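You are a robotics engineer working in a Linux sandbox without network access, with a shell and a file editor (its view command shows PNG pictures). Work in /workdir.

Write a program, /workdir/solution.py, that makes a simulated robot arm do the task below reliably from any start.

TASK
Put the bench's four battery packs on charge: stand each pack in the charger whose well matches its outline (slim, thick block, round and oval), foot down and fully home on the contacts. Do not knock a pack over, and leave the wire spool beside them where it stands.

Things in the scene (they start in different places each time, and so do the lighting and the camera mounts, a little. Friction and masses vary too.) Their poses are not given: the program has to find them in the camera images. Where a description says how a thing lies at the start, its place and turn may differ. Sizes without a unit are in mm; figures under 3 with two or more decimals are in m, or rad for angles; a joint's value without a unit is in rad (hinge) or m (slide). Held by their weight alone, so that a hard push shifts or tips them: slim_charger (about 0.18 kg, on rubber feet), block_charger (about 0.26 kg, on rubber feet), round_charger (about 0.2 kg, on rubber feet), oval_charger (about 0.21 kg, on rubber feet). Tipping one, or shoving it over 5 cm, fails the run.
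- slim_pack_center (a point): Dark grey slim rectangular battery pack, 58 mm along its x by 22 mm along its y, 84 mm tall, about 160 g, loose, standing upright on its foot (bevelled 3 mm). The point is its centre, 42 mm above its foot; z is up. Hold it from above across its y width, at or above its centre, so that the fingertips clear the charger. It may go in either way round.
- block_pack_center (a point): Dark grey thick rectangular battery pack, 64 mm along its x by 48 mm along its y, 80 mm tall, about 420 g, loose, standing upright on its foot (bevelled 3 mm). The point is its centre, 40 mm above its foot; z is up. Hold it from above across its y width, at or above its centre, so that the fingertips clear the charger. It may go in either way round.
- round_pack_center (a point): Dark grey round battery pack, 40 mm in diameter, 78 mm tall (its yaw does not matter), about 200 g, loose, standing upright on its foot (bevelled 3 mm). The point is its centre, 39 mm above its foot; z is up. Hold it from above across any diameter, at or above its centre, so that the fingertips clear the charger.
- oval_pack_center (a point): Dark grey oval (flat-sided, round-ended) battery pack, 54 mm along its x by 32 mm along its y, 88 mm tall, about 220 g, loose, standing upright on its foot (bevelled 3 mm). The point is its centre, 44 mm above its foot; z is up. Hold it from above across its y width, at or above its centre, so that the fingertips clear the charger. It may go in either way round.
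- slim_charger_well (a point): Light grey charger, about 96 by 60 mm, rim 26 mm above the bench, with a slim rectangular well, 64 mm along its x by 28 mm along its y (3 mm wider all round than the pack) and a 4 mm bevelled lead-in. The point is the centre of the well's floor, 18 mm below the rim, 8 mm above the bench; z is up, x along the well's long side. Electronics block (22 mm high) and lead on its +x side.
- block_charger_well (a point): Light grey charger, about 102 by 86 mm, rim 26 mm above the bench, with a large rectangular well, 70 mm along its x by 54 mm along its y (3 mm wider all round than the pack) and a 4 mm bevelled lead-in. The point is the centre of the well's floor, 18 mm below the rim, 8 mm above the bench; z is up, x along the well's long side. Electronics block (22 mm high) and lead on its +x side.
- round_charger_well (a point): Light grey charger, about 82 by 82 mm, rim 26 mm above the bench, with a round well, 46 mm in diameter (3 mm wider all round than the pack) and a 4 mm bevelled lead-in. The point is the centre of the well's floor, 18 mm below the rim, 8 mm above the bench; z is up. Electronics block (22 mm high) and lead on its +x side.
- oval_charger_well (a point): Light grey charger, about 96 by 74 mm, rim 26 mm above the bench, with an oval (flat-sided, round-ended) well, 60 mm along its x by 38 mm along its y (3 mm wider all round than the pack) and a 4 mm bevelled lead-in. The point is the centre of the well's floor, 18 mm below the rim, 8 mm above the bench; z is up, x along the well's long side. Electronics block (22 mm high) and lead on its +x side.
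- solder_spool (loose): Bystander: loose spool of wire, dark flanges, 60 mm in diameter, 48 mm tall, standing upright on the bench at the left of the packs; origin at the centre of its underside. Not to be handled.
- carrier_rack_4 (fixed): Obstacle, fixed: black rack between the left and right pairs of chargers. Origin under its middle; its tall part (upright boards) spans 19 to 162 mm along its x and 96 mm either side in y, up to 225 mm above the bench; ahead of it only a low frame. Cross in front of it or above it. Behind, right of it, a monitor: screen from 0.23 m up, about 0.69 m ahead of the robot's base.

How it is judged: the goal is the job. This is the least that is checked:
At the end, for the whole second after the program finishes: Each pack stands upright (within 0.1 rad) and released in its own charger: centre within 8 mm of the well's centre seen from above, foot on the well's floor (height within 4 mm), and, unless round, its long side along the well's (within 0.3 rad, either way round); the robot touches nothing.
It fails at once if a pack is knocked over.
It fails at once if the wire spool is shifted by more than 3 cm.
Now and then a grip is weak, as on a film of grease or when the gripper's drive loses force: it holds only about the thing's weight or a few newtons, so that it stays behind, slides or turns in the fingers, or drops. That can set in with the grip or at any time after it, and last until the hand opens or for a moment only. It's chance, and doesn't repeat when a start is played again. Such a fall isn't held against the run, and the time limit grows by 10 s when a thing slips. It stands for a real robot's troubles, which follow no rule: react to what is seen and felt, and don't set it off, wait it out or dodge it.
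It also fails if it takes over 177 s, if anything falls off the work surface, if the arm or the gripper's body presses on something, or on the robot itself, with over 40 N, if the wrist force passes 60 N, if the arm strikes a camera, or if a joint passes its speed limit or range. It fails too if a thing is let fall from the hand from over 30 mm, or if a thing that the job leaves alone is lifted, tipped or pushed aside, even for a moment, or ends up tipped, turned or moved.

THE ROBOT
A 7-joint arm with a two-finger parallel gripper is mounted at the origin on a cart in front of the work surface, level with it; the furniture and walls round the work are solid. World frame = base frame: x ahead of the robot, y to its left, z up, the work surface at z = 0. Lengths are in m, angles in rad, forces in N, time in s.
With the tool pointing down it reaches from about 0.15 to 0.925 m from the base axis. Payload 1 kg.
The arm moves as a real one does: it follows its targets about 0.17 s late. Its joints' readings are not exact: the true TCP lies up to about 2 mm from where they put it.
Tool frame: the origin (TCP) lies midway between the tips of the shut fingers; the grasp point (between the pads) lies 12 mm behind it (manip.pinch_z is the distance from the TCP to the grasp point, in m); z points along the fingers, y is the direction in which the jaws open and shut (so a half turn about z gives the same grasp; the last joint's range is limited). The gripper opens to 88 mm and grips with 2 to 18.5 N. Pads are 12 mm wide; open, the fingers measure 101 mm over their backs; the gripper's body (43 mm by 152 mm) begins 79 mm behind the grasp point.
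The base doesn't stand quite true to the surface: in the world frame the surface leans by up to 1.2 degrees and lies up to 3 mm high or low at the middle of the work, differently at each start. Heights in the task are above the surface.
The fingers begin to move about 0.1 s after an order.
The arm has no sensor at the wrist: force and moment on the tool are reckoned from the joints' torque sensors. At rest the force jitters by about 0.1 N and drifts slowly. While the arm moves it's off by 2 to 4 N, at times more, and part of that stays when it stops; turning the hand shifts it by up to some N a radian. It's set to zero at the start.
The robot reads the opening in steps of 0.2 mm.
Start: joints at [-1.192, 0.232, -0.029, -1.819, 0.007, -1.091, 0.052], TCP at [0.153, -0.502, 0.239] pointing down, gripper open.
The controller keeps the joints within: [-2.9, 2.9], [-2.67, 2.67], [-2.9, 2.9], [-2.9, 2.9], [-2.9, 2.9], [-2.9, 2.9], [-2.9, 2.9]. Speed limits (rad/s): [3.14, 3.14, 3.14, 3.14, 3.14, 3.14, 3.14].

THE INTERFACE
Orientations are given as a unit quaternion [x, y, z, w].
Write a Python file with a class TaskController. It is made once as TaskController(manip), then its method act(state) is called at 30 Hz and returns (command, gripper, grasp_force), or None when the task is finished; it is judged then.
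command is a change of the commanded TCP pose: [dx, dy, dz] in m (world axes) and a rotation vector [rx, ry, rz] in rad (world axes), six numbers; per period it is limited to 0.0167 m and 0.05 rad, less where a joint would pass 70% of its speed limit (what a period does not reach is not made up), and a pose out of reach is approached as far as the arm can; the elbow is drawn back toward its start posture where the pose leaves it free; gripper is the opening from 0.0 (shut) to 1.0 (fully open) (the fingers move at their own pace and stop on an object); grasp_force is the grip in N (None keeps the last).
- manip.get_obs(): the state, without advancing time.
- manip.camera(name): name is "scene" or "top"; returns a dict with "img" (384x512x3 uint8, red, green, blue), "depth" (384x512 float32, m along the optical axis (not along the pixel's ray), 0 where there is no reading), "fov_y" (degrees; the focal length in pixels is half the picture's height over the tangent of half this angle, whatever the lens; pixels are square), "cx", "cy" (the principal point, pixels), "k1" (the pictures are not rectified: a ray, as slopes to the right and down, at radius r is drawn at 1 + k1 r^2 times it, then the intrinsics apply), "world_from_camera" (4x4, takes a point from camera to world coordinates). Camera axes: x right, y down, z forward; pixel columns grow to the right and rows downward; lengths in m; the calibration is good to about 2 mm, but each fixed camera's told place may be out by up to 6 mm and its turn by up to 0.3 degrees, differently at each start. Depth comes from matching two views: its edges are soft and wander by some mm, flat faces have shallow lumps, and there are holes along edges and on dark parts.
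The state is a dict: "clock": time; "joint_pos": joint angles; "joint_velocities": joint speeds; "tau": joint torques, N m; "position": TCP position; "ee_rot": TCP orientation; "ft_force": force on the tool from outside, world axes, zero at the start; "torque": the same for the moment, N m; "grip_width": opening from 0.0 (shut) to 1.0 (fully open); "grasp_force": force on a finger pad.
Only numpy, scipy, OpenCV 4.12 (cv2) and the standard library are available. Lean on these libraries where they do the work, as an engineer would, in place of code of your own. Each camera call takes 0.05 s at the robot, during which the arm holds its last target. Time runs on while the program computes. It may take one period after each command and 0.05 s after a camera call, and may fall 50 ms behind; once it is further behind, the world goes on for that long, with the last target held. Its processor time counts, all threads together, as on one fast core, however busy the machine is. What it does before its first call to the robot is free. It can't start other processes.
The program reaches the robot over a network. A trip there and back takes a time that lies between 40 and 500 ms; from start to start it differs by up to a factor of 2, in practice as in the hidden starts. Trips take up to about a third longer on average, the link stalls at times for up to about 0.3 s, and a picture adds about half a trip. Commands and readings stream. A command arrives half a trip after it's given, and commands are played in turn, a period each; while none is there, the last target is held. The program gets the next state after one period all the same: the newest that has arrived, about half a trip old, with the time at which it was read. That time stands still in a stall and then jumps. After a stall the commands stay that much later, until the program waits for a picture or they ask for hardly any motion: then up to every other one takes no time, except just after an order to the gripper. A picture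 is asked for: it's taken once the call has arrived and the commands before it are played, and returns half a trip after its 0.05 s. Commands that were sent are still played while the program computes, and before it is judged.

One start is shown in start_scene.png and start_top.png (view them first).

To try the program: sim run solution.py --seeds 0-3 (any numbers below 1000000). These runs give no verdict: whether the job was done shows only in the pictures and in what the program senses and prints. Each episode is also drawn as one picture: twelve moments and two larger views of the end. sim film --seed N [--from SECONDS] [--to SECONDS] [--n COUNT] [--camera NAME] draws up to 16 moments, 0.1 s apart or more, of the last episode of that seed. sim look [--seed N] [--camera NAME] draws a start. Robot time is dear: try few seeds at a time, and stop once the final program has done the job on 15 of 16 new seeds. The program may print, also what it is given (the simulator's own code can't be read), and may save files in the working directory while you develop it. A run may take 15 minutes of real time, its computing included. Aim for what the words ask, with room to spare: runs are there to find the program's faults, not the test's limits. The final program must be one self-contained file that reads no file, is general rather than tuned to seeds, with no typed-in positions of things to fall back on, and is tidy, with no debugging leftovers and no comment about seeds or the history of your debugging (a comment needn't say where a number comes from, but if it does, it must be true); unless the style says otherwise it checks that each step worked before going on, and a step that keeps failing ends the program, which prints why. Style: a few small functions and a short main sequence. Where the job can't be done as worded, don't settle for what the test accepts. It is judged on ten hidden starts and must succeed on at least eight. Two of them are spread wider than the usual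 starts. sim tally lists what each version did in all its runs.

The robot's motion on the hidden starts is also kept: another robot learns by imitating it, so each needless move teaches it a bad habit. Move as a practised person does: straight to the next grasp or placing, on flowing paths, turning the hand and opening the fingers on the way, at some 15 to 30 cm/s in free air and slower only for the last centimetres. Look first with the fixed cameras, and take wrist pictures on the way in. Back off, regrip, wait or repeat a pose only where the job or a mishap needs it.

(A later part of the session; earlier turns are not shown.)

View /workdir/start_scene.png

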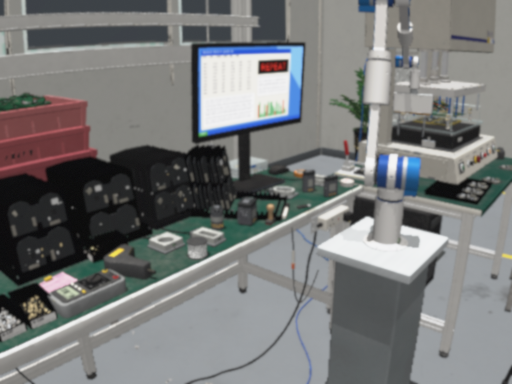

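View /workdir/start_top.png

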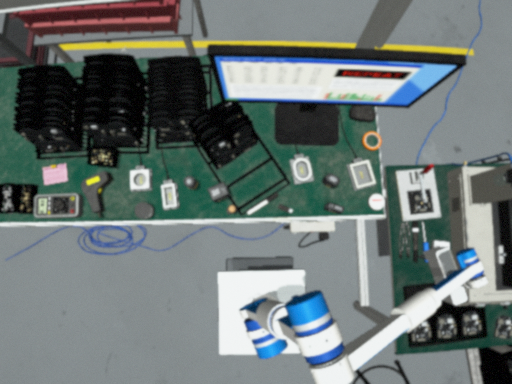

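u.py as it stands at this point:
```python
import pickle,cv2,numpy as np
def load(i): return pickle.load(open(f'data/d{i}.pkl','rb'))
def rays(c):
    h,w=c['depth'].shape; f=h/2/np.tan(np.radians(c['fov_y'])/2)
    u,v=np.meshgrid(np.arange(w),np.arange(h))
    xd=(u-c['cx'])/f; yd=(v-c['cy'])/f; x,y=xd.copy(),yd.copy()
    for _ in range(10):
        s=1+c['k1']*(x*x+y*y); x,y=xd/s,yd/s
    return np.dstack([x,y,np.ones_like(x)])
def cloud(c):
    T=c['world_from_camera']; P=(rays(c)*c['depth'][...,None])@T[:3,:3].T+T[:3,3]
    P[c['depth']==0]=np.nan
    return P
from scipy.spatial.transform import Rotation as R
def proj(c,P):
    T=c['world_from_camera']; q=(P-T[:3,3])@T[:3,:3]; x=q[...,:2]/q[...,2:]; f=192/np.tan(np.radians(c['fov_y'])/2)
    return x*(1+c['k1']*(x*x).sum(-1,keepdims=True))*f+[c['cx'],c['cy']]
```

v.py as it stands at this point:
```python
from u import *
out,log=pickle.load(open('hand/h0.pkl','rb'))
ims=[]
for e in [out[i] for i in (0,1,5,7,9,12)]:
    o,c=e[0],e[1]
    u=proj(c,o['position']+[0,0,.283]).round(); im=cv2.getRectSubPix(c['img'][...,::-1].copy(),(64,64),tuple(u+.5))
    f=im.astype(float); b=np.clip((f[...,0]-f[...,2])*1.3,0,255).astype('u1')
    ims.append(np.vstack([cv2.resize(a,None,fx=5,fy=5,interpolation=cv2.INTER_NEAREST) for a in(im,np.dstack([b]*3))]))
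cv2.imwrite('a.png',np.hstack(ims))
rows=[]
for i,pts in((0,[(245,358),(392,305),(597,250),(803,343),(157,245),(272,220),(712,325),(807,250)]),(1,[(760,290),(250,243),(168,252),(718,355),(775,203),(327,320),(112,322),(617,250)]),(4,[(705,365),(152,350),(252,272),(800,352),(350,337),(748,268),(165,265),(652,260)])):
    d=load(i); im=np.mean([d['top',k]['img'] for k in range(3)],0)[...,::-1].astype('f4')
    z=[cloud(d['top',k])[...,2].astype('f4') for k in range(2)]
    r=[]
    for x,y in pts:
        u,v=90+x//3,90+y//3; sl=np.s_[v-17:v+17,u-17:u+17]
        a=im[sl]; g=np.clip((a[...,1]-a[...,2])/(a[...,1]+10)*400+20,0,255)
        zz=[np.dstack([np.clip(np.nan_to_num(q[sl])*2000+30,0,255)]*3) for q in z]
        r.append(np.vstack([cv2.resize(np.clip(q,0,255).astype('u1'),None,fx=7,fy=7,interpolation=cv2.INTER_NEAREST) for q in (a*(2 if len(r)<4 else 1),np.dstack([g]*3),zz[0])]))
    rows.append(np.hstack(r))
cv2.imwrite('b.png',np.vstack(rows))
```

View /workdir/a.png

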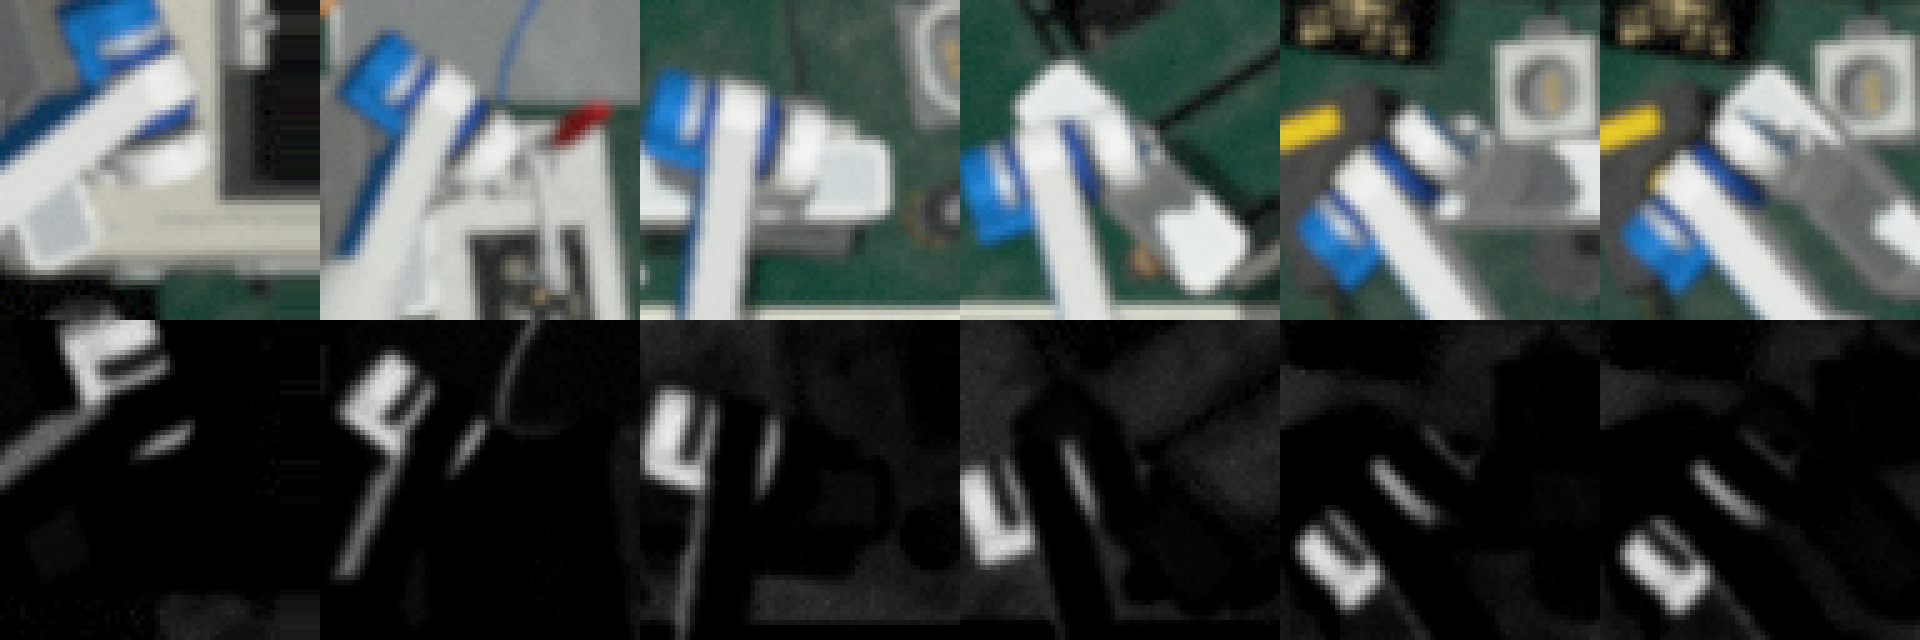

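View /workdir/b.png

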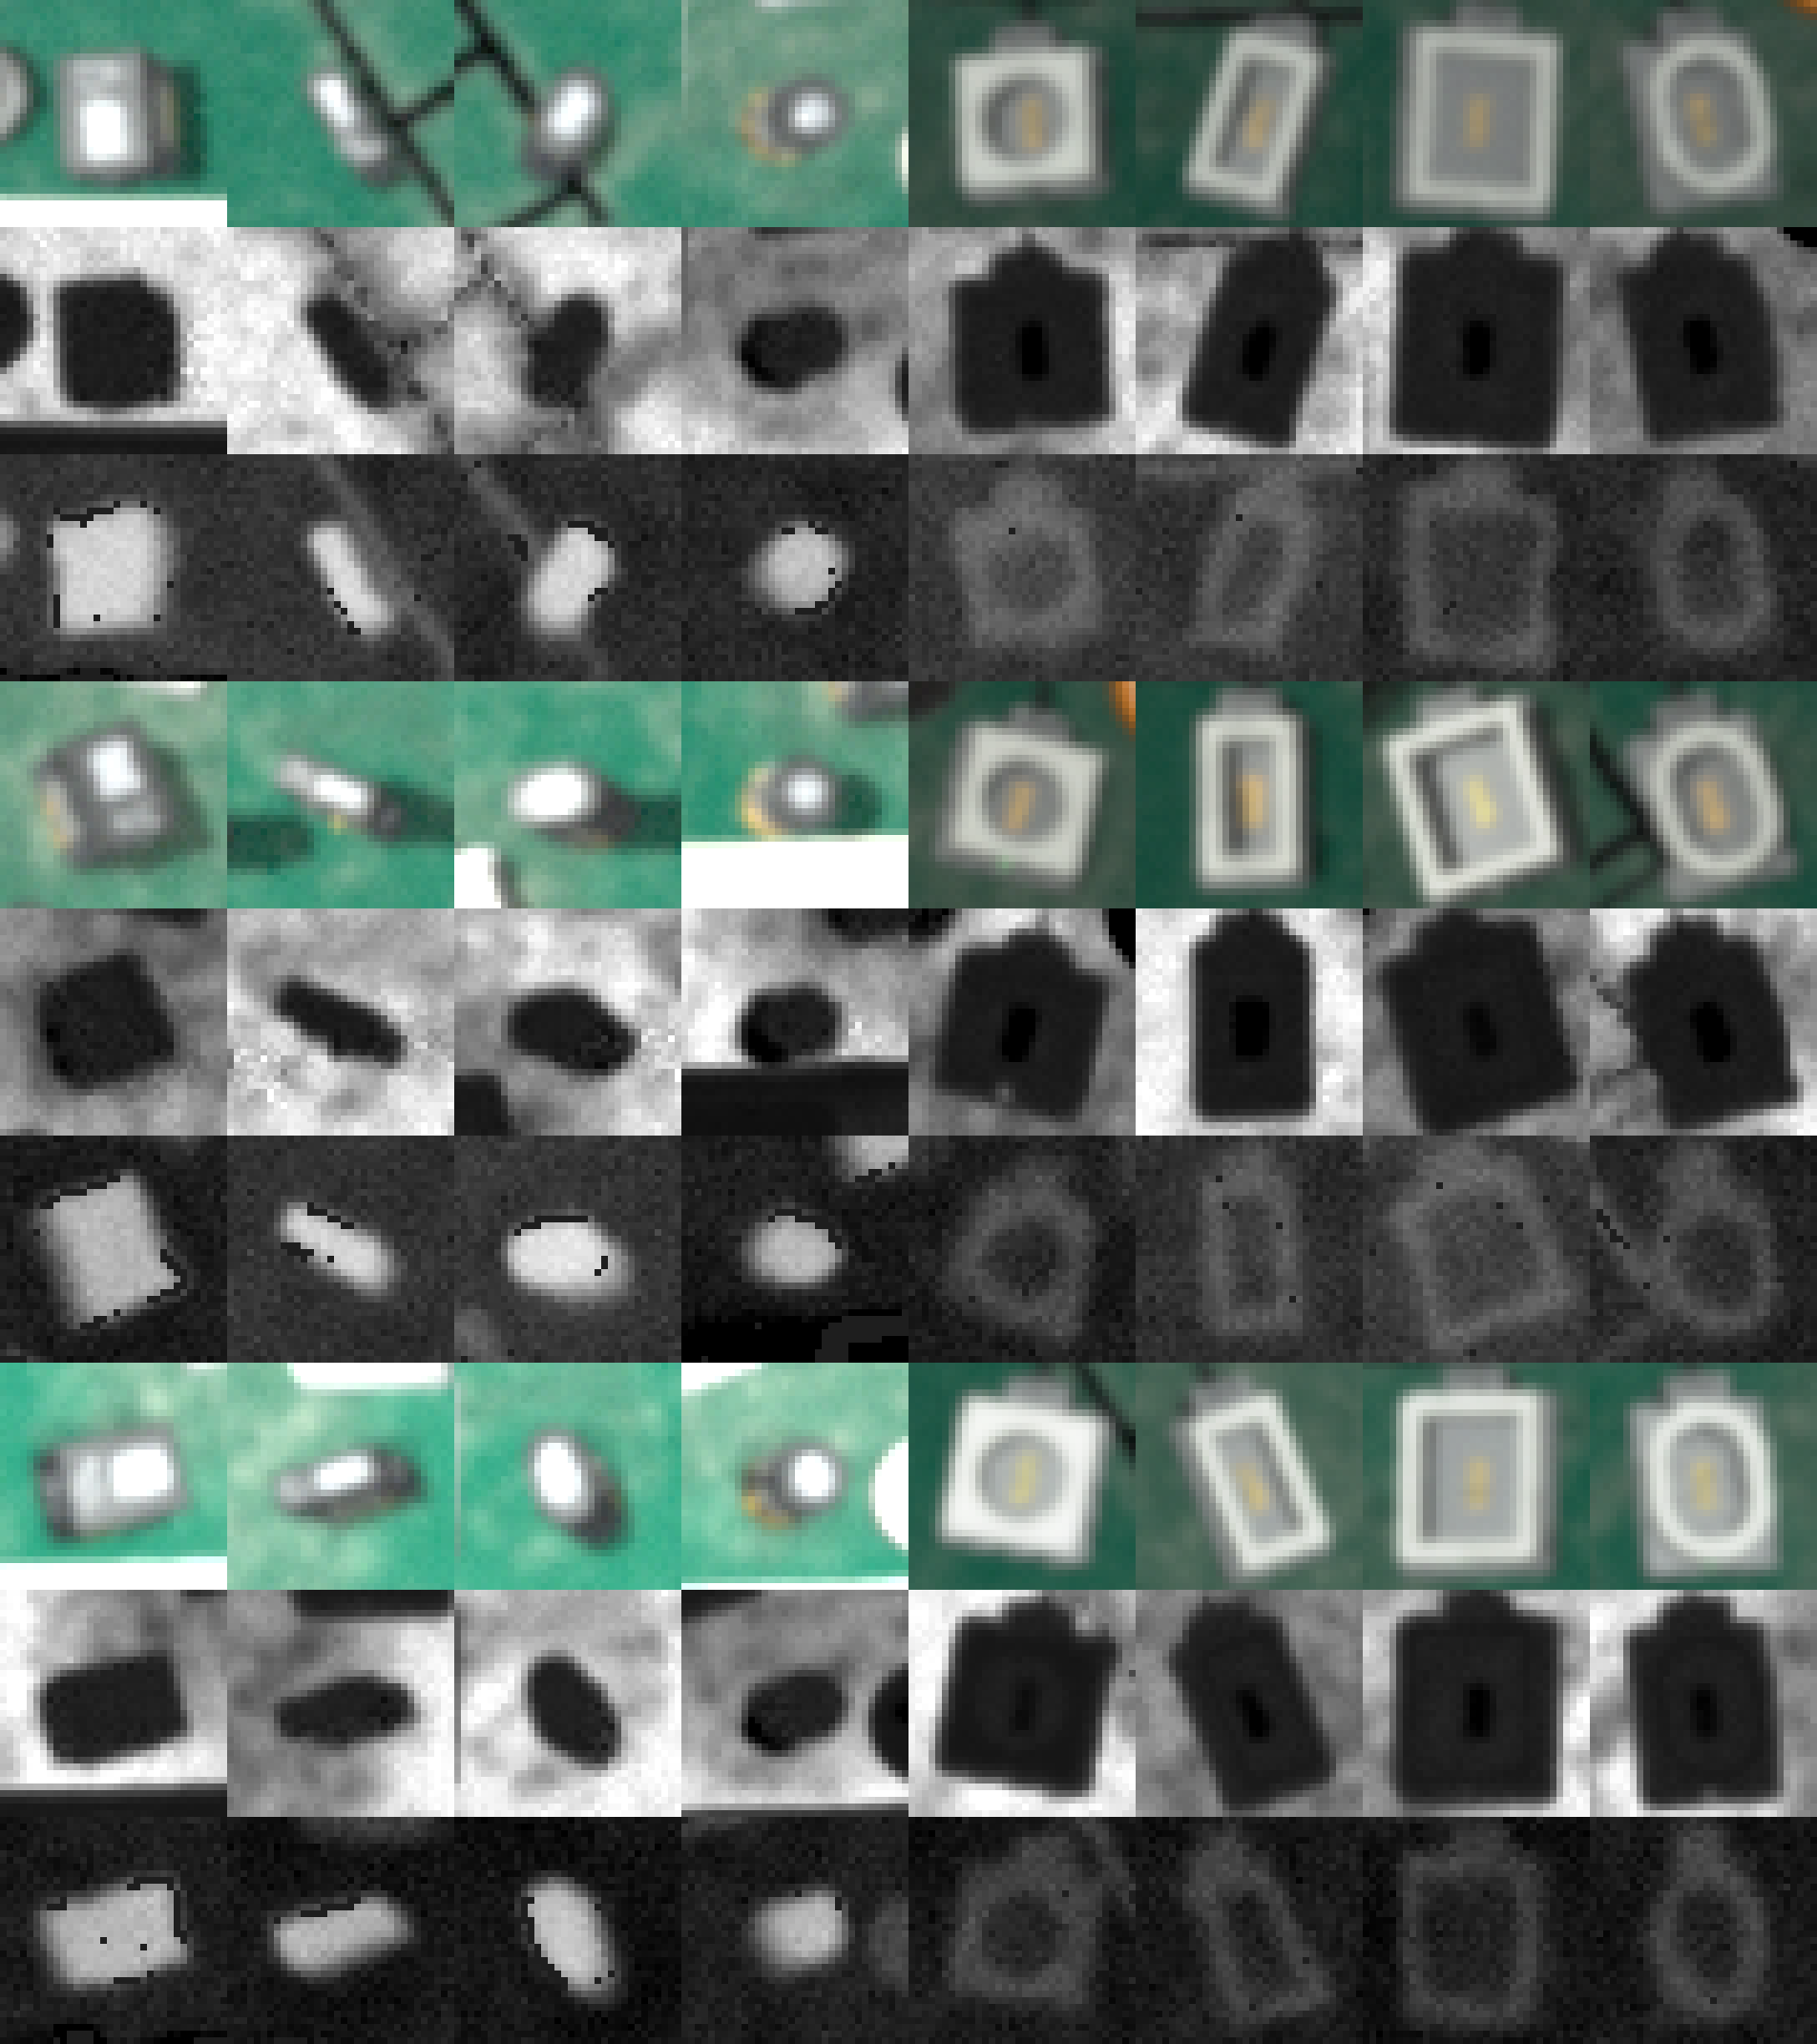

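```bash
cd /workdir; cat > per.py <<'E'
from collections import namedtuple
import cv2
import numpy as np
from scipy import ndimage
from scipy.optimize import least_squares, linear_sum_assignment
from scipy.spatial import ConvexHull
from scipy.spatial.transform import Rotation
from scipy.special import expit

Kind = namedtuple("Kind", "length width corner height mass base rim")
KINDS = {
    "slim": Kind(0.058, 0.022, 0.003, 0.084, 0.16, (0.096, 0.060), (0.088, 0.052, 0.002)),
    "block": Kind(0.064, 0.048, 0.003, 0.080, 0.42, (0.102, 0.086), (0.094, 0.078, 0.002)),
    "round": Kind(0.040, 0.040, 0.020, 0.078, 0.20, (0.082, 0.082), (0.074, 0.074, 0.002)),
    "oval": Kind(0.054, 0.032, 0.016, 0.088, 0.22, (0.096, 0.074), (0.084, 0.062, 0.031)),
}
RIM, FLOOR = 0.026, 0.008
AREA = np.array([[0.28, -0.55], [0.68, 0.60]])

def apply(T, p): return p @ T[:3, :3].T + T[:3, 3]
def rigid(rot, t):
    T = np.eye(4); T[:3, :3], T[:3, 3] = rot.as_matrix(), t
    return T

class View:
    def __init__(self, shots, frame=np.eye(4)):
        shot = shots[0]
        self.img = np.mean([s["img"] for s in shots], axis=0, dtype=np.float32)
        depths = np.array([s["depth"] for s in shots])
        depth = depths.sum(0) / np.maximum((depths > 0).sum(0), 1)
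        self.valid = depth > 0
        self.focal = len(depth) / 2 / np.tan(np.radians(shot["fov_y"]) / 2)
        self.centre, self.k1 = np.array([shot["cx"], shot["cy"]]), shot["k1"]
        self.pixels = np.dstack(np.indices(depth.shape, dtype=np.float32)[::-1])
        drawn = slope = (self.pixels - self.centre) / self.focal
        for _ in range(5):
            slope = drawn / (1 + self.k1 * (slope[..., :1] ** 2 + slope[..., 1:] ** 2))
        self.pose = shot["world_from_camera"]
        self.points = apply(self.pose, np.dstack([slope * depth[..., None], depth]))
        self.rebase(frame)
        red, green, _ = np.moveaxis(self.img, 2, 0)
        self.green = np.clip((green - red) / (green + 10), 0, 1)

    def rebase(self, T):
        self.pose, self.points = T @ self.pose, apply(T, self.points)

    def project(self, p):
        q = (p - self.pose[:3, 3]) @ self.pose[:3, :3]
        slope = q[..., :2] / q[..., 2:]
        return slope * (1 + self.k1 * (slope ** 2).sum(-1, keepdims=True)) * self.focal + self.centre

    def outside(self, solid, pixels):
        edges = ConvexHull(self.project(solid)).equations
        return (pixels @ edges[:, :2].T + edges[:, 2]).max(-1)

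    def near(self, solid, margin):
        uv = self.project(solid)
        (u0, v0), (u1, v1) = np.maximum(uv.min(0) - margin, 0).astype(int), (uv.max(0) + margin + 2).astype(int)
        px = self.pixels[v0:v1, u0:u1].reshape(-1, 2)
        px = px[self.outside(solid, px) < margin]
        return px, (px[:, 1].astype(int), px[:, 0].astype(int))

    def cover(self, solid, pixels):
        return expit(-self.outside(solid, pixels) / 0.5)

    def in_area(self):
        return self.valid & ((self.points[..., :2] > AREA[0]) & (self.points[..., :2] < AREA[1])).all(-1)

def prism(length, width, corner, *heights):
    a = np.linspace(0, np.pi / 2, 6 if corner > 0.005 else 2)
    q = np.c_[length / 2 - corner + corner * np.cos(a), width / 2 - corner + corner * np.sin(a)]
    ring = np.vstack([q, q[::-1] * [-1, 1], -q, q[::-1] * [1, -1]])
    return np.vstack([np.c_[ring, np.full(len(ring), z)] for z in heights])

def put(solid, pose):
    c, s = np.cos(pose[2]), np.sin(pose[2])
    return solid @ np.array([[c, s, 0], [-s, c, 0], [0, 0, 1]]) + [pose[0], pose[1], 0]

def bench_frame(view):
    p = view.points[view.in_area() & (view.green > 0.25) & (abs(view.points[..., 2]) < 0.04)][::5]
    A = np.c_[p[:, :2], np.ones(len(p))]
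    a, b, c = least_squares(lambda k: A @ k - p[:, 2], np.zeros(3), loss="cauchy", f_scale=0.003).x
    return rigid(Rotation.from_rotvec([b, -a, 0]), [0, 0, c])

def unexplained(layers, values):
    A = np.column_stack(layers)
    return values - A @ np.linalg.lstsq(A, values, rcond=None)[0]

def fit_pose(misfit, guess, scale):
    unit = np.array([0.001, 0.001, 0.03])
    fit = least_squares(lambda d: misfit(guess + d * unit), np.zeros(3), loss="soft_l1", f_scale=scale, ftol=1e-3, max_nfev=12, x_scale=3)
    return guess + fit.x * unit, fit.cost / len(fit.fun)

def fit_pack(view, kind, guess, w=(1,.3)):
    body = prism(*kind[:3], 0.002, kind.height - 0.001)
    top = prism(*kind[:3], kind.height)
    px, at = view.near(put(prism(0.07, 0.055, 0.01, 0, 0.085), guess), 3)
    height = view.points[at][:, 2]
    tall = view.valid[at]
    usable = (view.img[at][:, 0] < 1.5*np.median(view.img[at][:, 1])) | (height > 0.06)
    d = (px - px.mean(0)) / 10
    green=view.green[at]; green=green/np.percentile(green,80)
    def misfit(pose):
        mat = 1 - view.cover(put(body, pose), px)
        colour = unexplained([v[usable] for v in (mat, mat * d[:, 0], mat * d[:, 1], np.ones(len(px)))], green[usable])
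        shape = view.cover(put(top, pose), px) - expit((height - kind.height + 0.02) / 0.006)
        return np.r_[w[0]*colour, w[1] * shape[tall]]
    return fit_pose(misfit, guess, 0.15)

def find_packs(view):
    z = np.where(view.valid, view.points[..., 2], 0).astype(np.float32)
    labels, _ = ndimage.label(cv2.medianBlur(z, 3) > 0.062)
    area = view.in_area()
    guesses = []
    for i, box in enumerate(ndimage.find_objects(labels), 1):
        p = view.points[box][(labels[box] == i) & view.valid[box]]
        if 50 < len(p) < 450 and area[box][labels[box] == i].mean() > 0.7 and 0.068 < np.percentile(p[:, 2], 70) < 0.1:
            axis = np.linalg.eigh(np.cov(p[:, :2].T))[1][:, 1]
            guesses.append(np.r_[p[:, :2].mean(0), np.arctan2(axis[1], axis[0])])
    return assign([[fit_pack(view, k, g) for g in guesses] for k in KINDS.values()])

def assign(fits):
    C=np.array([[c for _, c in row] for row in fits])
    rows, cols = linear_sum_assignment(C)
    global LAST; LAST=C[:,cols]
    return {list(KINDS)[r]: fits[r][c][0] for r, c in zip(rows, cols)}

def charger_layers(kind):
    grown = lambda g: (kind.length + 2 * g, kind.width + 2 * g, kind.corner + g if kind.corner > 0.005 else 0.001)
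    return [prism(*kind.base, 0.002, 0.002, FLOOR), prism(*kind.rim, RIM), prism(*grown(0.006), RIM), prism(*kind.rim, FLOOR, RIM)]

def fit_charger(view, kind, guess):
    px, at = view.near(put(prism(0.104, 0.088, 0.002, 0, RIM), guess), 2)
    grey = view.img[at][:, 2] / np.percentile(view.img[at][:, 2], 95)
    layers = charger_layers(kind)
    def misfit(pose):
        return unexplained([np.ones(len(px))] + [view.cover(put(s, pose), px) for s in layers], grey)
    return fit_pose(misfit, guess, 0.05)

def find_chargers(view):
    cell, half = 0.003, 22
    x, y = np.meshgrid(*[np.arange(lo - half * cell, hi + half * cell, cell) for lo, hi in AREA.T], indexing="ij")
    uv = view.project(np.dstack([x, y, np.full_like(x, RIM)])).astype(np.float32)
    low = abs(view.points[..., 2] - 0.01) < 0.035
    plan = cv2.remap(view.img.min(2) * cv2.medianBlur(low.astype(np.uint8), 3), uv, None, cv2.INTER_LINEAR)
    yaws = np.radians(np.arange(-90, 90, 10))
    scores = []
    for kind in KINDS.values():
        for yaw in yaws:
            pattern = np.zeros((2 * half + 1,) * 2, np.float32)
            for layer, shade in zip(charger_layers(kind), (0.5, 1, 0.6)):
                corners = put(layer, (0, 0, yaw))[:, 1::-1] / cell + half
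                cv2.fillConvexPoly(pattern, cv2.convexHull(np.int32(corners * 16)), shade, shift=4)
            scores.append(cv2.matchTemplate(plan, cv2.GaussianBlur(pattern, (0, 0), 1), cv2.TM_CCOEFF_NORMED))
    scores = np.reshape(scores, (len(KINDS), len(yaws)) + scores[0].shape)
    best = scores.max((0, 1))
    spots = np.argwhere((best == ndimage.maximum_filter(best, 31)) & (best > 0.5))
    global SC; SC=sorted(best[tuple(spots.T)].round(2))[::-1]
    spots = sorted(spots, key=lambda s: -best[tuple(s)])[:len(KINDS)]
    return assign([[fit_charger(view, kind, np.r_[AREA[0] + s * cell, yaws[score[:, s[0], s[1]].argmax()]]) for s in spots]
                   for kind, score in zip(KINDS.values(), scores)])
E
cat > v.py <<'E'
import per,time,sys
from per import *
from u import load
np.set_printoptions(precision=3,suppress=True,linewidth=150)
rows=[]
for i in range(8):
    d=load(i); t=time.process_time()
    v=View([d['top',k] for k in range(2)]); B=bench_frame(v); v.rebase(np.linalg.inv(B)); t1=time.process_time()
    P=find_packs(v); LP=per.LAST; t2=time.process_time(); C=find_chargers(v); t3=time.process_time()
    print(i,'mid z',apply(B,np.array([.45,0,0]))[2].round(4),B[2,:2],'t',np.diff([t,t1,t2,t3]),np.array(per.SC)); print(np.c_[LP*1e3,per.LAST*1e3].round(1))
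    r=[]
    for D in(P,C):
      for n,p in D.items():
        k=KINDS[n]
        if D is P: print(n,p,'col-only',(fit_pack(v,k,p,(1,0))[0]-p)*[1e3,1e3,57],'depth',(fit_pack(v,k,p,(0,1))[0]-p)*[1e3,1e3,57], np.median(v.points[v.near(put(prism(*k[:3],k.height),p),-1)[1]][:,2]).round(4))
        c=v.project(np.r_[p[:2],.03]).astype(int)-19
        im=cv2.resize(np.clip(v.img[c[1]:c[1]+39,c[0]:c[0]+39,::-1]*(2 if D is P else 1),0,255).astype('u1'),None,fx=6,fy=6,interpolation=cv2.INTER_CUBIC)
        for s in ([prism(*k[:3],0.002,k.height),prism(*k[:3],k.height)] if D is P else charger_layers(k)[:3]):
            cv2.polylines(im,[cv2.convexHull(np.int32(((v.project(put(s,p))-c+.5)*6-.5)*16))],True,(0,0,255),1,cv2.LINE_AA,4)
        r.append(im)
    rows.append(np.hstack(r))
cv2.imwrite('a.png',np.vstack(rows))
E
OMP_NUM_THREADS=1 python3 v.py
```

View /workdir/a.png

```text
0 mid z 0.0074 [0.002 0.012] t [0.047 0.178 0.339] [0.96 0.95 0.94 0.94 0.75 0.65 0.61 0.55 0.54 0.54 0.5  0.5 ]
[[ 3.8 12.8  7.8  7.8  1.1  4.1  4.7  2.5]
 [ 7.5  3.  10.4  8.1  4.1  0.7  3.1  2.5]
 [ 6.4 14.9  2.9  6.2  5.2  3.6  0.8  2.7]
 [ 4.4 11.   5.8  5.7  3.3  2.1  2.6  0.7]]
slim [ 0.452  0.151 -2.523] col-only [ 0.634 -0.468  1.911] depth [-4.473  1.587 -4.152] 0.0783
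block [0.392 0.329 3.251] col-only [ 0.01  -0.058  0.098] depth [-1.307 -0.663 -2.229] 0.0787
round [ 0.41  -0.333  2.1  ] col-only [ 0.042 -0.549 -1.944] depth [ -0.002   3.673 -20.263] 0.0745
oval [ 0.516 -0.088  2.95 ] col-only [ 0.042 -0.768  5.556] depth [ -2.046  -0.306 -17.903] 0.0844
1 mid z 0.0045 [0.01  0.016] t [0.032 0.221 0.346] [0.96 0.95 0.94 0.92 0.78 0.68 0.62 0.59 0.56 0.55 0.55 0.52 0.51]
[[ 3.  12.4  7.6  4.9  1.6  4.9  4.8  3. ]
 [11.6  4.  10.4  9.4  5.   2.1  3.2  3.3]
 [ 7.5 14.7  4.3  3.9  6.3  4.4  0.6  3.6]
 [ 5.1 10.3  5.2  2.9  4.2  3.2  3.   1.4]]
slim [0.525 0.321 1.114] col-only [0.331 0.442 0.525] depth [ -2.096  -5.411 -10.65 ] 0.0797
block [ 0.45  -0.296 -2.839] col-only [ 0.538 -0.839  0.926] depth [-2.427  2.338 -0.273] 0.076
round [ 0.369 -0.242  1.641] col-only [ 0.074 -0.137 -1.223] depth [0.116 1.211 4.445] 0.0761
oval [0.511 0.419 1.663] col-only [0.56  0.848 1.814] depth [-3.174 -5.908 -9.948] 0.084
2 mid z -0.0056 [0.018 0.002] t [0.03  0.176 0.35 ] [0.96 0.96 0.95 0.89 0.67 0.67 0.63 0.55 0.55 0.52 0.5 ]
[[ 3.4 12.1 10.6  5.6  0.8  4.7  5.   3. ]
 [ 9.2  3.1 11.7  9.6  3.4  2.2  3.1  2.8]
 [ 7.9 16.4  7.6  4.3  4.8  4.   0.6  3.6]
 [ 5.1 10.9  9.6  2.6  2.8  3.   2.8  0.9]]
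slim [0.441 0.138 2.288] col-only [0.494 0.302 0.079] depth [-2.667 -1.9    3.7  ] 0.0805
block [ 0.39  -0.269 -2.403] col-only [ 0.169 -0.407 -0.216] depth [-0.067  4.446  0.498] 0.0787
round [ 0.443 -0.331  1.677] col-only [ 0.191  0.113 -2.136] depth [-1.606 -0.611  7.017] 0.0758
oval [0.421 0.251 1.588] col-only [0.487 0.455 0.904] depth [-3.211 -1.702 -2.494] 0.0872
3 mid z -0.0061 [-0.015  0.003] t [0.029 0.226 0.354] [0.97 0.95 0.94 0.94 0.78 0.68 0.66 0.55 0.54 0.54 0.51 0.5  0.5 ]
[[ 2.4 10.3  7.5  9.   0.8  4.5  5.3  2.6]
 [12.3  2.8 10.8 13.1  3.2  1.5  3.3  3.1]
 [ 7.8 13.1  2.3  8.1  4.1  4.   0.6  3.2]
 [ 4.5  8.9  4.7  7.   2.5  2.5  3.3  1.2]]
slim [0.434 0.314 1.905] col-only [0.159 0.122 0.162] depth [-3.595 -0.997 -9.208] 0.0794
block [ 0.408 -0.227  0.987] col-only [ 0.081 -0.446 -0.052] depth [-0.391  3.997  3.916] 0.077
round [ 0.385  0.213 -2.76 ] col-only [ 0.201  0.274 -9.482] depth [-2.551 -2.915  0.024] 0.0718
oval [ 0.486 -0.418  2.397] col-only [ 1.061 -2.514  2.575] depth [-3.96   9.309 16.617] 0.0878
4 mid z -0.0029 [-0.014 -0.003] t [0.027 0.192 0.331] [0.97 0.96 0.96 0.95 0.76 0.67 0.65 0.62 0.57 0.56 0.54 0.54 0.52 0.51]
[[ 2.6 11.   6.6  4.9  0.7  4.   5.7  2.8]
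 [ 8.1  4.3 10.4 10.5  3.1  0.9  3.4  2.6]
 [ 5.  11.5  3.5  3.7  4.2  3.7  0.8  3.3]
 [ 3.6  8.7  5.4  2.7  2.6  2.1  3.3  0.8]]
slim [0.416 0.423 1.861] col-only [0.123 1.142 0.31 ] depth [ 0.517 -5.644  1.497] 0.0784
block [ 0.38  -0.236  1.768] col-only [ 0.097 -0.642 -0.099] depth [-1.087  4.217  0.652] 0.0771
round [ 0.39  -0.349  2.241] col-only [-0.111 -0.195  3.571] depth [  2.41    2.459 -28.555] 0.0736
oval [ 0.506  0.298 -2.848] col-only [ 0.644  0.445 -0.479] depth [-3.942 -2.334  6.632] 0.0857
5 mid z -0.005 [-0.     0.017] t [0.027 0.215 0.359] [0.96 0.95 0.94 0.94 0.74 0.64 0.63 0.56 0.55 0.54 0.54 0.53 0.53 0.52 0.5 ]
[[ 2.2 13.7  7.5  8.5  0.8  4.   5.7  2.5]
 [ 8.   5.9  9.9 10.8  3.8  0.8  4.1  2.9]
 [ 5.  14.7  4.1  6.2  5.   3.5  1.9  3.3]
 [ 2.9 11.6  6.7  5.7  3.   2.2  3.9  1.1]]
slim [ 0.409 -0.244  2.996] col-only [ 0.517 -0.809 -0.459] depth [-2.461  4.312 -0.469] 0.0763
block [ 0.469  0.091 -2.416] col-only [0.852 0.254 0.759] depth [-8.17  0.46 -3.72] 0.0771
round [ 0.374  0.257 -2.568] col-only [0.098 0.253 1.349] depth [-0.377 -1.467  6.154] 0.0783
oval [ 0.505 -0.215 -2.9  ] col-only [ 1.103 -1.006  0.629] depth [-5.172  3.376 -3.096] 0.084
6 mid z 0.0048 [-0.012  0.001] t [0.029 0.198 0.304] [0.96 0.96 0.94 0.93 0.72 0.69 0.63 0.57 0.54 0.54 0.53 0.52 0.51]
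[[ 3.5 10.8  7.3  6.5  0.9  3.9  4.5  3. ]
 [11.   1.5 10.9 11.5  3.2  1.   3.1  2.6]
 [ 8.1 13.8  2.6  5.8  4.6  3.4  0.6  3.3]
 [ 5.3  9.3  4.7  4.7  2.8  2.2  2.7  1.1]]
slim [ 0.392 -0.171  0.883] col-only [ 0.07  -0.062  0.35 ] depth [-2.152 -0.721 -4.809] 0.0797
block [ 0.406  0.318 -2.716] col-only [0.365 0.413 0.438] depth [-3.279 -3.689 -0.215] 0.0764
round [ 0.387 -0.319  1.924] col-only [ 0.12  -0.021  0.934] depth [-0.527  0.289  7.581] 0.0754
oval [0.462 0.071 2.589] col-only [ 0.64   0.383 -1.692] depth [-3.661 -2.161  2.92 ] 0.0829
7 mid z 0.0023 [0.013 0.019] t [0.028 0.18  0.326] [0.96 0.95 0.94 0.88 0.75 0.71 0.65 0.56 0.53 0.53 0.52 0.52]
[[ 3.  12.7  8.6  6.5  1.8  4.3  6.4  2.7]
 [10.2  2.3  8.2 11.5  4.1  0.7  4.7  2.8]
 [ 7.5 15.   3.1  4.6  5.8  3.8  2.   3.4]
 [ 5.2 10.6  6.5  4.1  4.   2.5  4.4  1. ]]
slim [ 0.439 -0.299  1.939] col-only [ 0.337 -0.246 -0.32 ] depth [-3.59   0.092  5.543] 0.0787
block [0.42  0.189 2.745] col-only [ 0.102  0.074 -0.095] depth [-2.754 -0.295 -0.845] 0.076
round [0.367 0.262 1.331] col-only [0.079 0.163 0.845] depth [ 0.112 -1.466 -6.219] 0.0735
oval [ 0.384 -0.331  2.398] col-only [ 0.559 -1.04   2.776] depth [ -1.971   5.214 -15.711] 0.0849
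```

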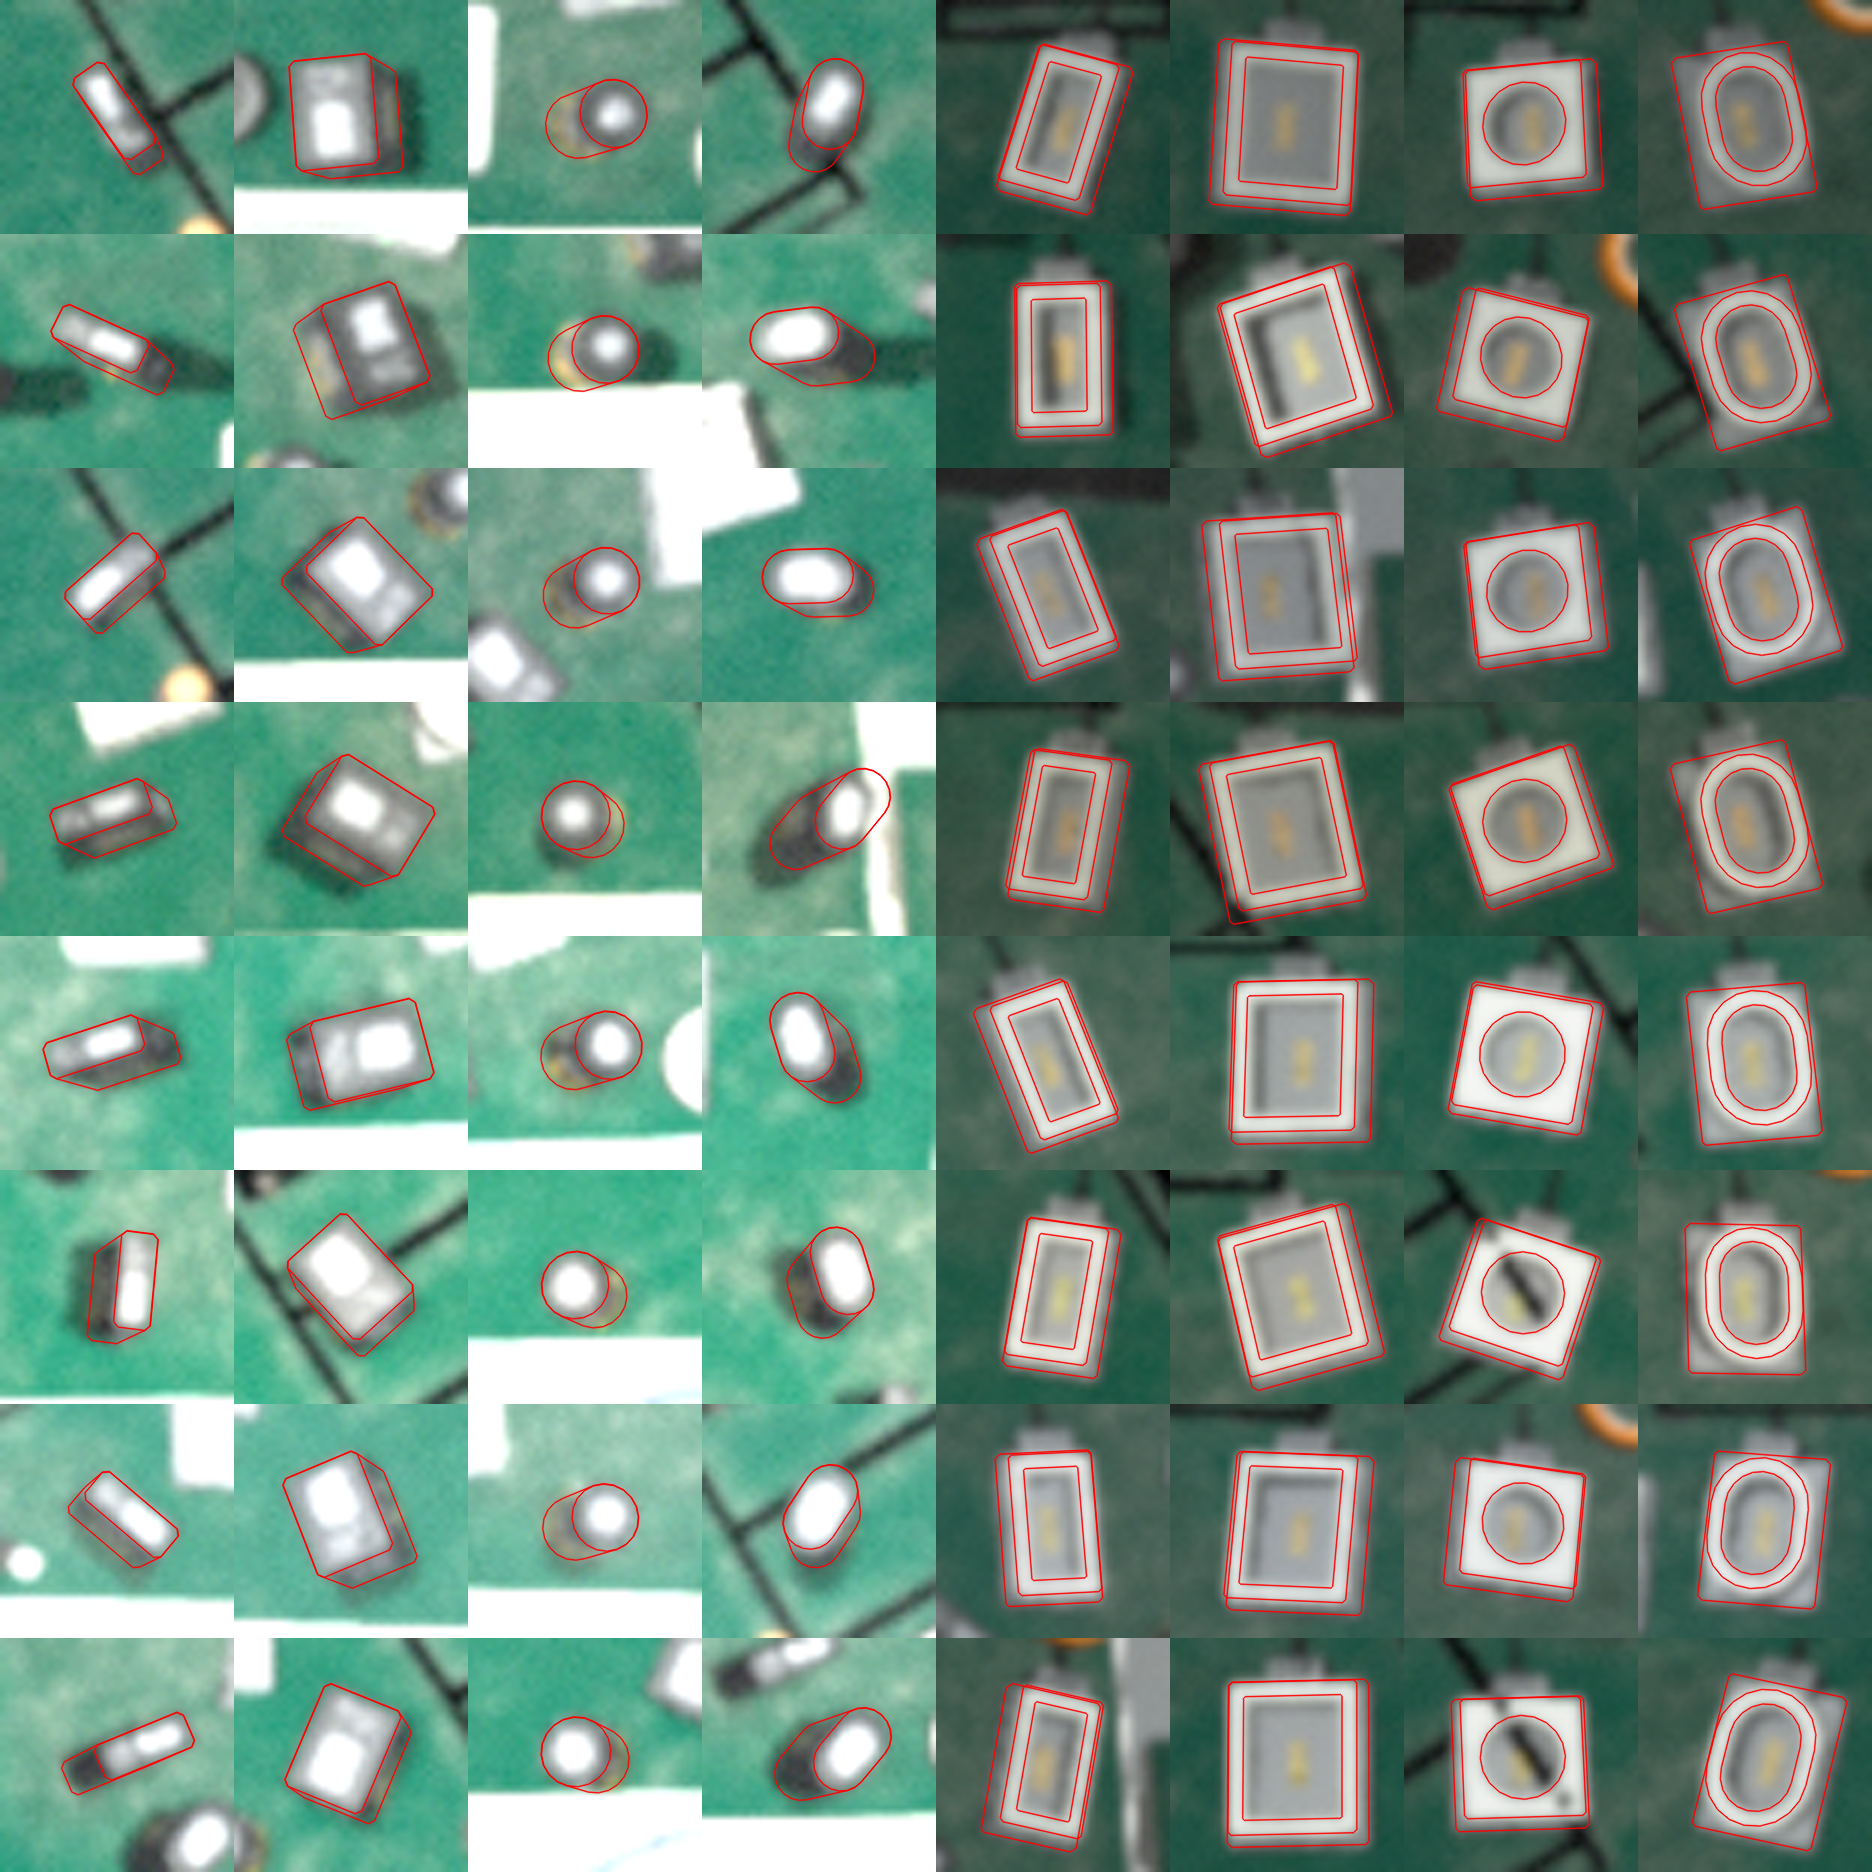

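```bash
cd /workdir; cat >> per.py <<'E'

def fit_pack2(view, kind, pose, w=0.1, drop=0.003, gap=1.5):
    body = prism(*kind[:3], 0.002, kind.height - drop)
    top = prism(*kind[:3], kind.height - drop)
    for _ in range(2):
        px, at = view.near(put(body, pose), 4)
        tint = np.maximum(view.img[at][:, 1] - view.img[at][:, 0], 0)
        clear = view.outside(put(body, pose), px) > gap
        weight = np.exp(-((px[:, None] - px[clear]) ** 2).sum(-1) / 3) + 1e-12
        behind = weight @ tint[clear] / weight.sum(1)
        tall = expit((view.points[at][:, 2] - kind.height + 0.012) / 0.004)
        s=np.percentile(behind,80)
        def misfit(p):
            return np.r_[(tint - behind * (1 - view.cover(put(body, p), px))) / s, w * (view.cover(put(top, p), px) - tall) * view.valid[at]]
        pose, cost = fit_pose(misfit, pose, 0.15)
    return pose, cost
E
cat > v.py <<'E'
import per,time,sys
from per import *
from u import load
np.set_printoptions(precision=1,suppress=True,linewidth=170)
rows=[]
for i in range(8):
    d=load(i)
    v=View([d['top',k] for k in range(2)]); B=bench_frame(v); v.rebase(np.linalg.inv(B))
    P=find_packs(v)
    for n in('round','oval'):
        k=KINDS[n];p=P[n]
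        lab=prism(.02,.02,.01,k.height) if n=='round' else prism(.034,.018,.009,k.height)
        px,at=v.near(put(prism(*k[:3],k.height),p),-1); g=v.img[at][:,2]/100
        q,_=fit_pose(lambda p:unexplained([np.ones(len(px)),v.cover(put(lab,p),px)],g),p,.1)
        out=[(a-q)*[1e3,1e3,57*(n=='oval')] for a in (p,fit_pack(v,k,p,(1,0))[0],fit_pack2(v,k,p,0)[0],fit_pack2(v,k,p,.3)[0],fit_pack2(v,k,p,.3,.005)[0])]
        print(i,n,(q[:2]*100),*out); rows.append(out)
print(np.sqrt(np.mean(np.square(rows),0)))
E
OMP_NUM_THREADS=1 python3 v.py
cat > cap.py <<'E'
from per import *
import pickle,glob,sys
np.set_printoptions(precision=2,suppress=True,linewidth=170)
def wrist(o):
    r=Rotation.from_quat(o['ee_rot'])*Rotation.from_rotvec([0,0,-o['joint_pos'][6]])
    return rigid(r,o['position'])
out,log=pickle.load(open('hand/h0.pkl','rb'))
ims=[np.full((700,900,3),(60,90,60),'u1') for _ in range(2)]
for o,c,_ in out:
    v=View([c]); W=wrist(o); Q=apply(np.linalg.inv(W),v.points[v.valid]); col=v.img[v.valid][:,::-1]
    m=(abs(Q[:,:2]).max(1)<.11)&(Q[:,2]<-.24)&(Q[:,2]>-.33)
    print(W[:3,1])
    for q,cc in zip(Q[m],col[m]):
        cc=tuple(map(int,cc))
        cv2.circle(ims[0],(int(450+q[1]*5000),int(350+q[0]*5000)),2,cc,-1)
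        if q[1]<-.05 or q[1]>.05: cv2.circle(ims[1],(int(450+q[0]*5000),int(350+(q[2]+.28)*5000)),2,cc,-1)
for im in ims:
    for z in range(-90,90,10): cv2.putText(im,str(z),(450+z*5,15),0,.4,(0,255,255)); cv2.putText(im,str(z),(0,350+z*5),0,.4,(0,255,255))
cv2.imwrite('a.png',np.hstack(ims))
E
python3 cap.py
```

View /workdir/a.png

```text
0 round [ 41.  -33.4] [0.3 1.  0. ] [0.3 0.4 0. ] [ 0.  -0.2  0. ] [0.  0.1 0. ] [ 0.1 -0.2  0. ]
0 oval [51.8 -8.8] [-1.8 -0.9 19. ] [-1.8 -1.6 24.5] [-0.6 -1.4  7.6] [-0.7 -1.5  7.3] [-0.2 -1.5  6.4]
1 round [ 37.2 -24.5] [-2.5  2.7  0. ] [-2.4  2.6  0. ] [-0.3  2.5  0. ] [-0.4  2.6  0. ] [-0.3  2.5  0. ]
1 oval [51.  41.8] [ 0.5  0.5 -4.1] [ 1.   1.4 -2.3] [ 1.2 -0.7 -6.4] [ 0.8 -1.2 -7.6] [ 1.2 -0.8 -8. ]
2 round [ 44.4 -33.2] [-1.   0.9 -0. ] [-0.8  1.  -0. ] [-0.6  1.  -0. ] [-0.6  0.8 -0. ] [-0.5  0.6 -0. ]
2 oval [42.  24.9] [1.  1.6 5.1] [1.4 2.  6. ] [1.5 1.5 6.6] [1.2 1.3 6.4] [1.4 1.5 6.4]
3 round [38.6 21.4] [-1.2 -1.1  0. ] [-1.  -0.8 -0. ] [-0.5 -0.7 -0. ] [-0.6 -0.8 -0. ] [-0.5 -0.7 -0. ]
3 oval [ 48.7 -42.1] [-1.1  2.8 16. ] [-0.   0.3 18.5] [-2.2  6.6 29.7] [-2.8  8.1 31. ] [-2.6  7.8 31.5]
4 round [ 39. -35.] [-0.7  1.3 -0. ] [-0.8  1.1  0. ] [-1.   0.6  0. ] [-1.   0.7  0. ] [-1.   0.4  0. ]
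4 oval [50.6 29.9] [ 0.  -0.5  0.5] [ 0.7 -0.1  0. ] [ 0.2 -0.6  4. ] [ 0.  -0.7  4. ] [ 0.3 -0.4  4.4]
5 round [37.3 25.8] [ 0.9 -0.9 -0. ] [ 1.  -0.6 -0. ] [ 1.1  0.3 -0. ] [ 1.1  0.2 -0. ] [ 1.2  0.4 -0. ]
5 oval [ 50.4 -21.7] [ 1.   2.  -0.7] [ 2.1  1.  -0.1] [ 1.9  0.8 -1.1] [ 1.4  1.5 -1.1] [ 1.6  1.2 -1.2]
6 round [ 38.8 -32. ] [-1.4  1.2  0. ] [-1.3  1.2  0. ] [-1.2  1.5  0. ] [-1.3  1.4  0. ] [-1.1  1.1  0. ]
6 oval [45.9  7.1] [ 2.7 -0.3 -6.4] [ 3.3  0.1 -8.1] [ 1.3 -0.4  1. ] [ 1.1 -0.5  1.2] [ 1.3 -0.5  1.3]
7 round [36.7 26.3] [-0.  -1.2 -0. ] [ 0. -1. -0.] [ 0.9 -0.5 -0. ] [ 0.9 -0.6 -0. ] [ 1.  -0.4 -0. ]
7 oval [ 38.3 -33. ] [ 1.2 -0.7  0.8] [ 1.7 -1.8  3.6] [ 0.9 -0.5 -0.6] [ 0.8 -0.  -2.1] [ 0.9 -0.4 -2. ]
[[1.3 1.4 6.6]
 [1.5 1.3 8.2]
 [1.1 1.9 8.1]
 [1.1 2.3 8.4]
 [1.1 2.2 8.5]]
[-0.94 -0.34 -0.  ]
[-0.62 -0.79  0.  ]
[-0.59 -0.81  0.  ]
[-0.57 -0.82  0.  ]
[-0.57 -0.82 -0.  ]
[-0.27 -0.96  0.  ]
[-0.32 -0.95  0.  ]
[ 0.33 -0.94  0.  ]
[ 0.33 -0.95  0.  ]
[ 0.72 -0.69  0.  ]
[ 0.75 -0.67  0.  ]
[ 0.76 -0.65 -0.  ]
[ 0.76 -0.65 -0.  ]
```

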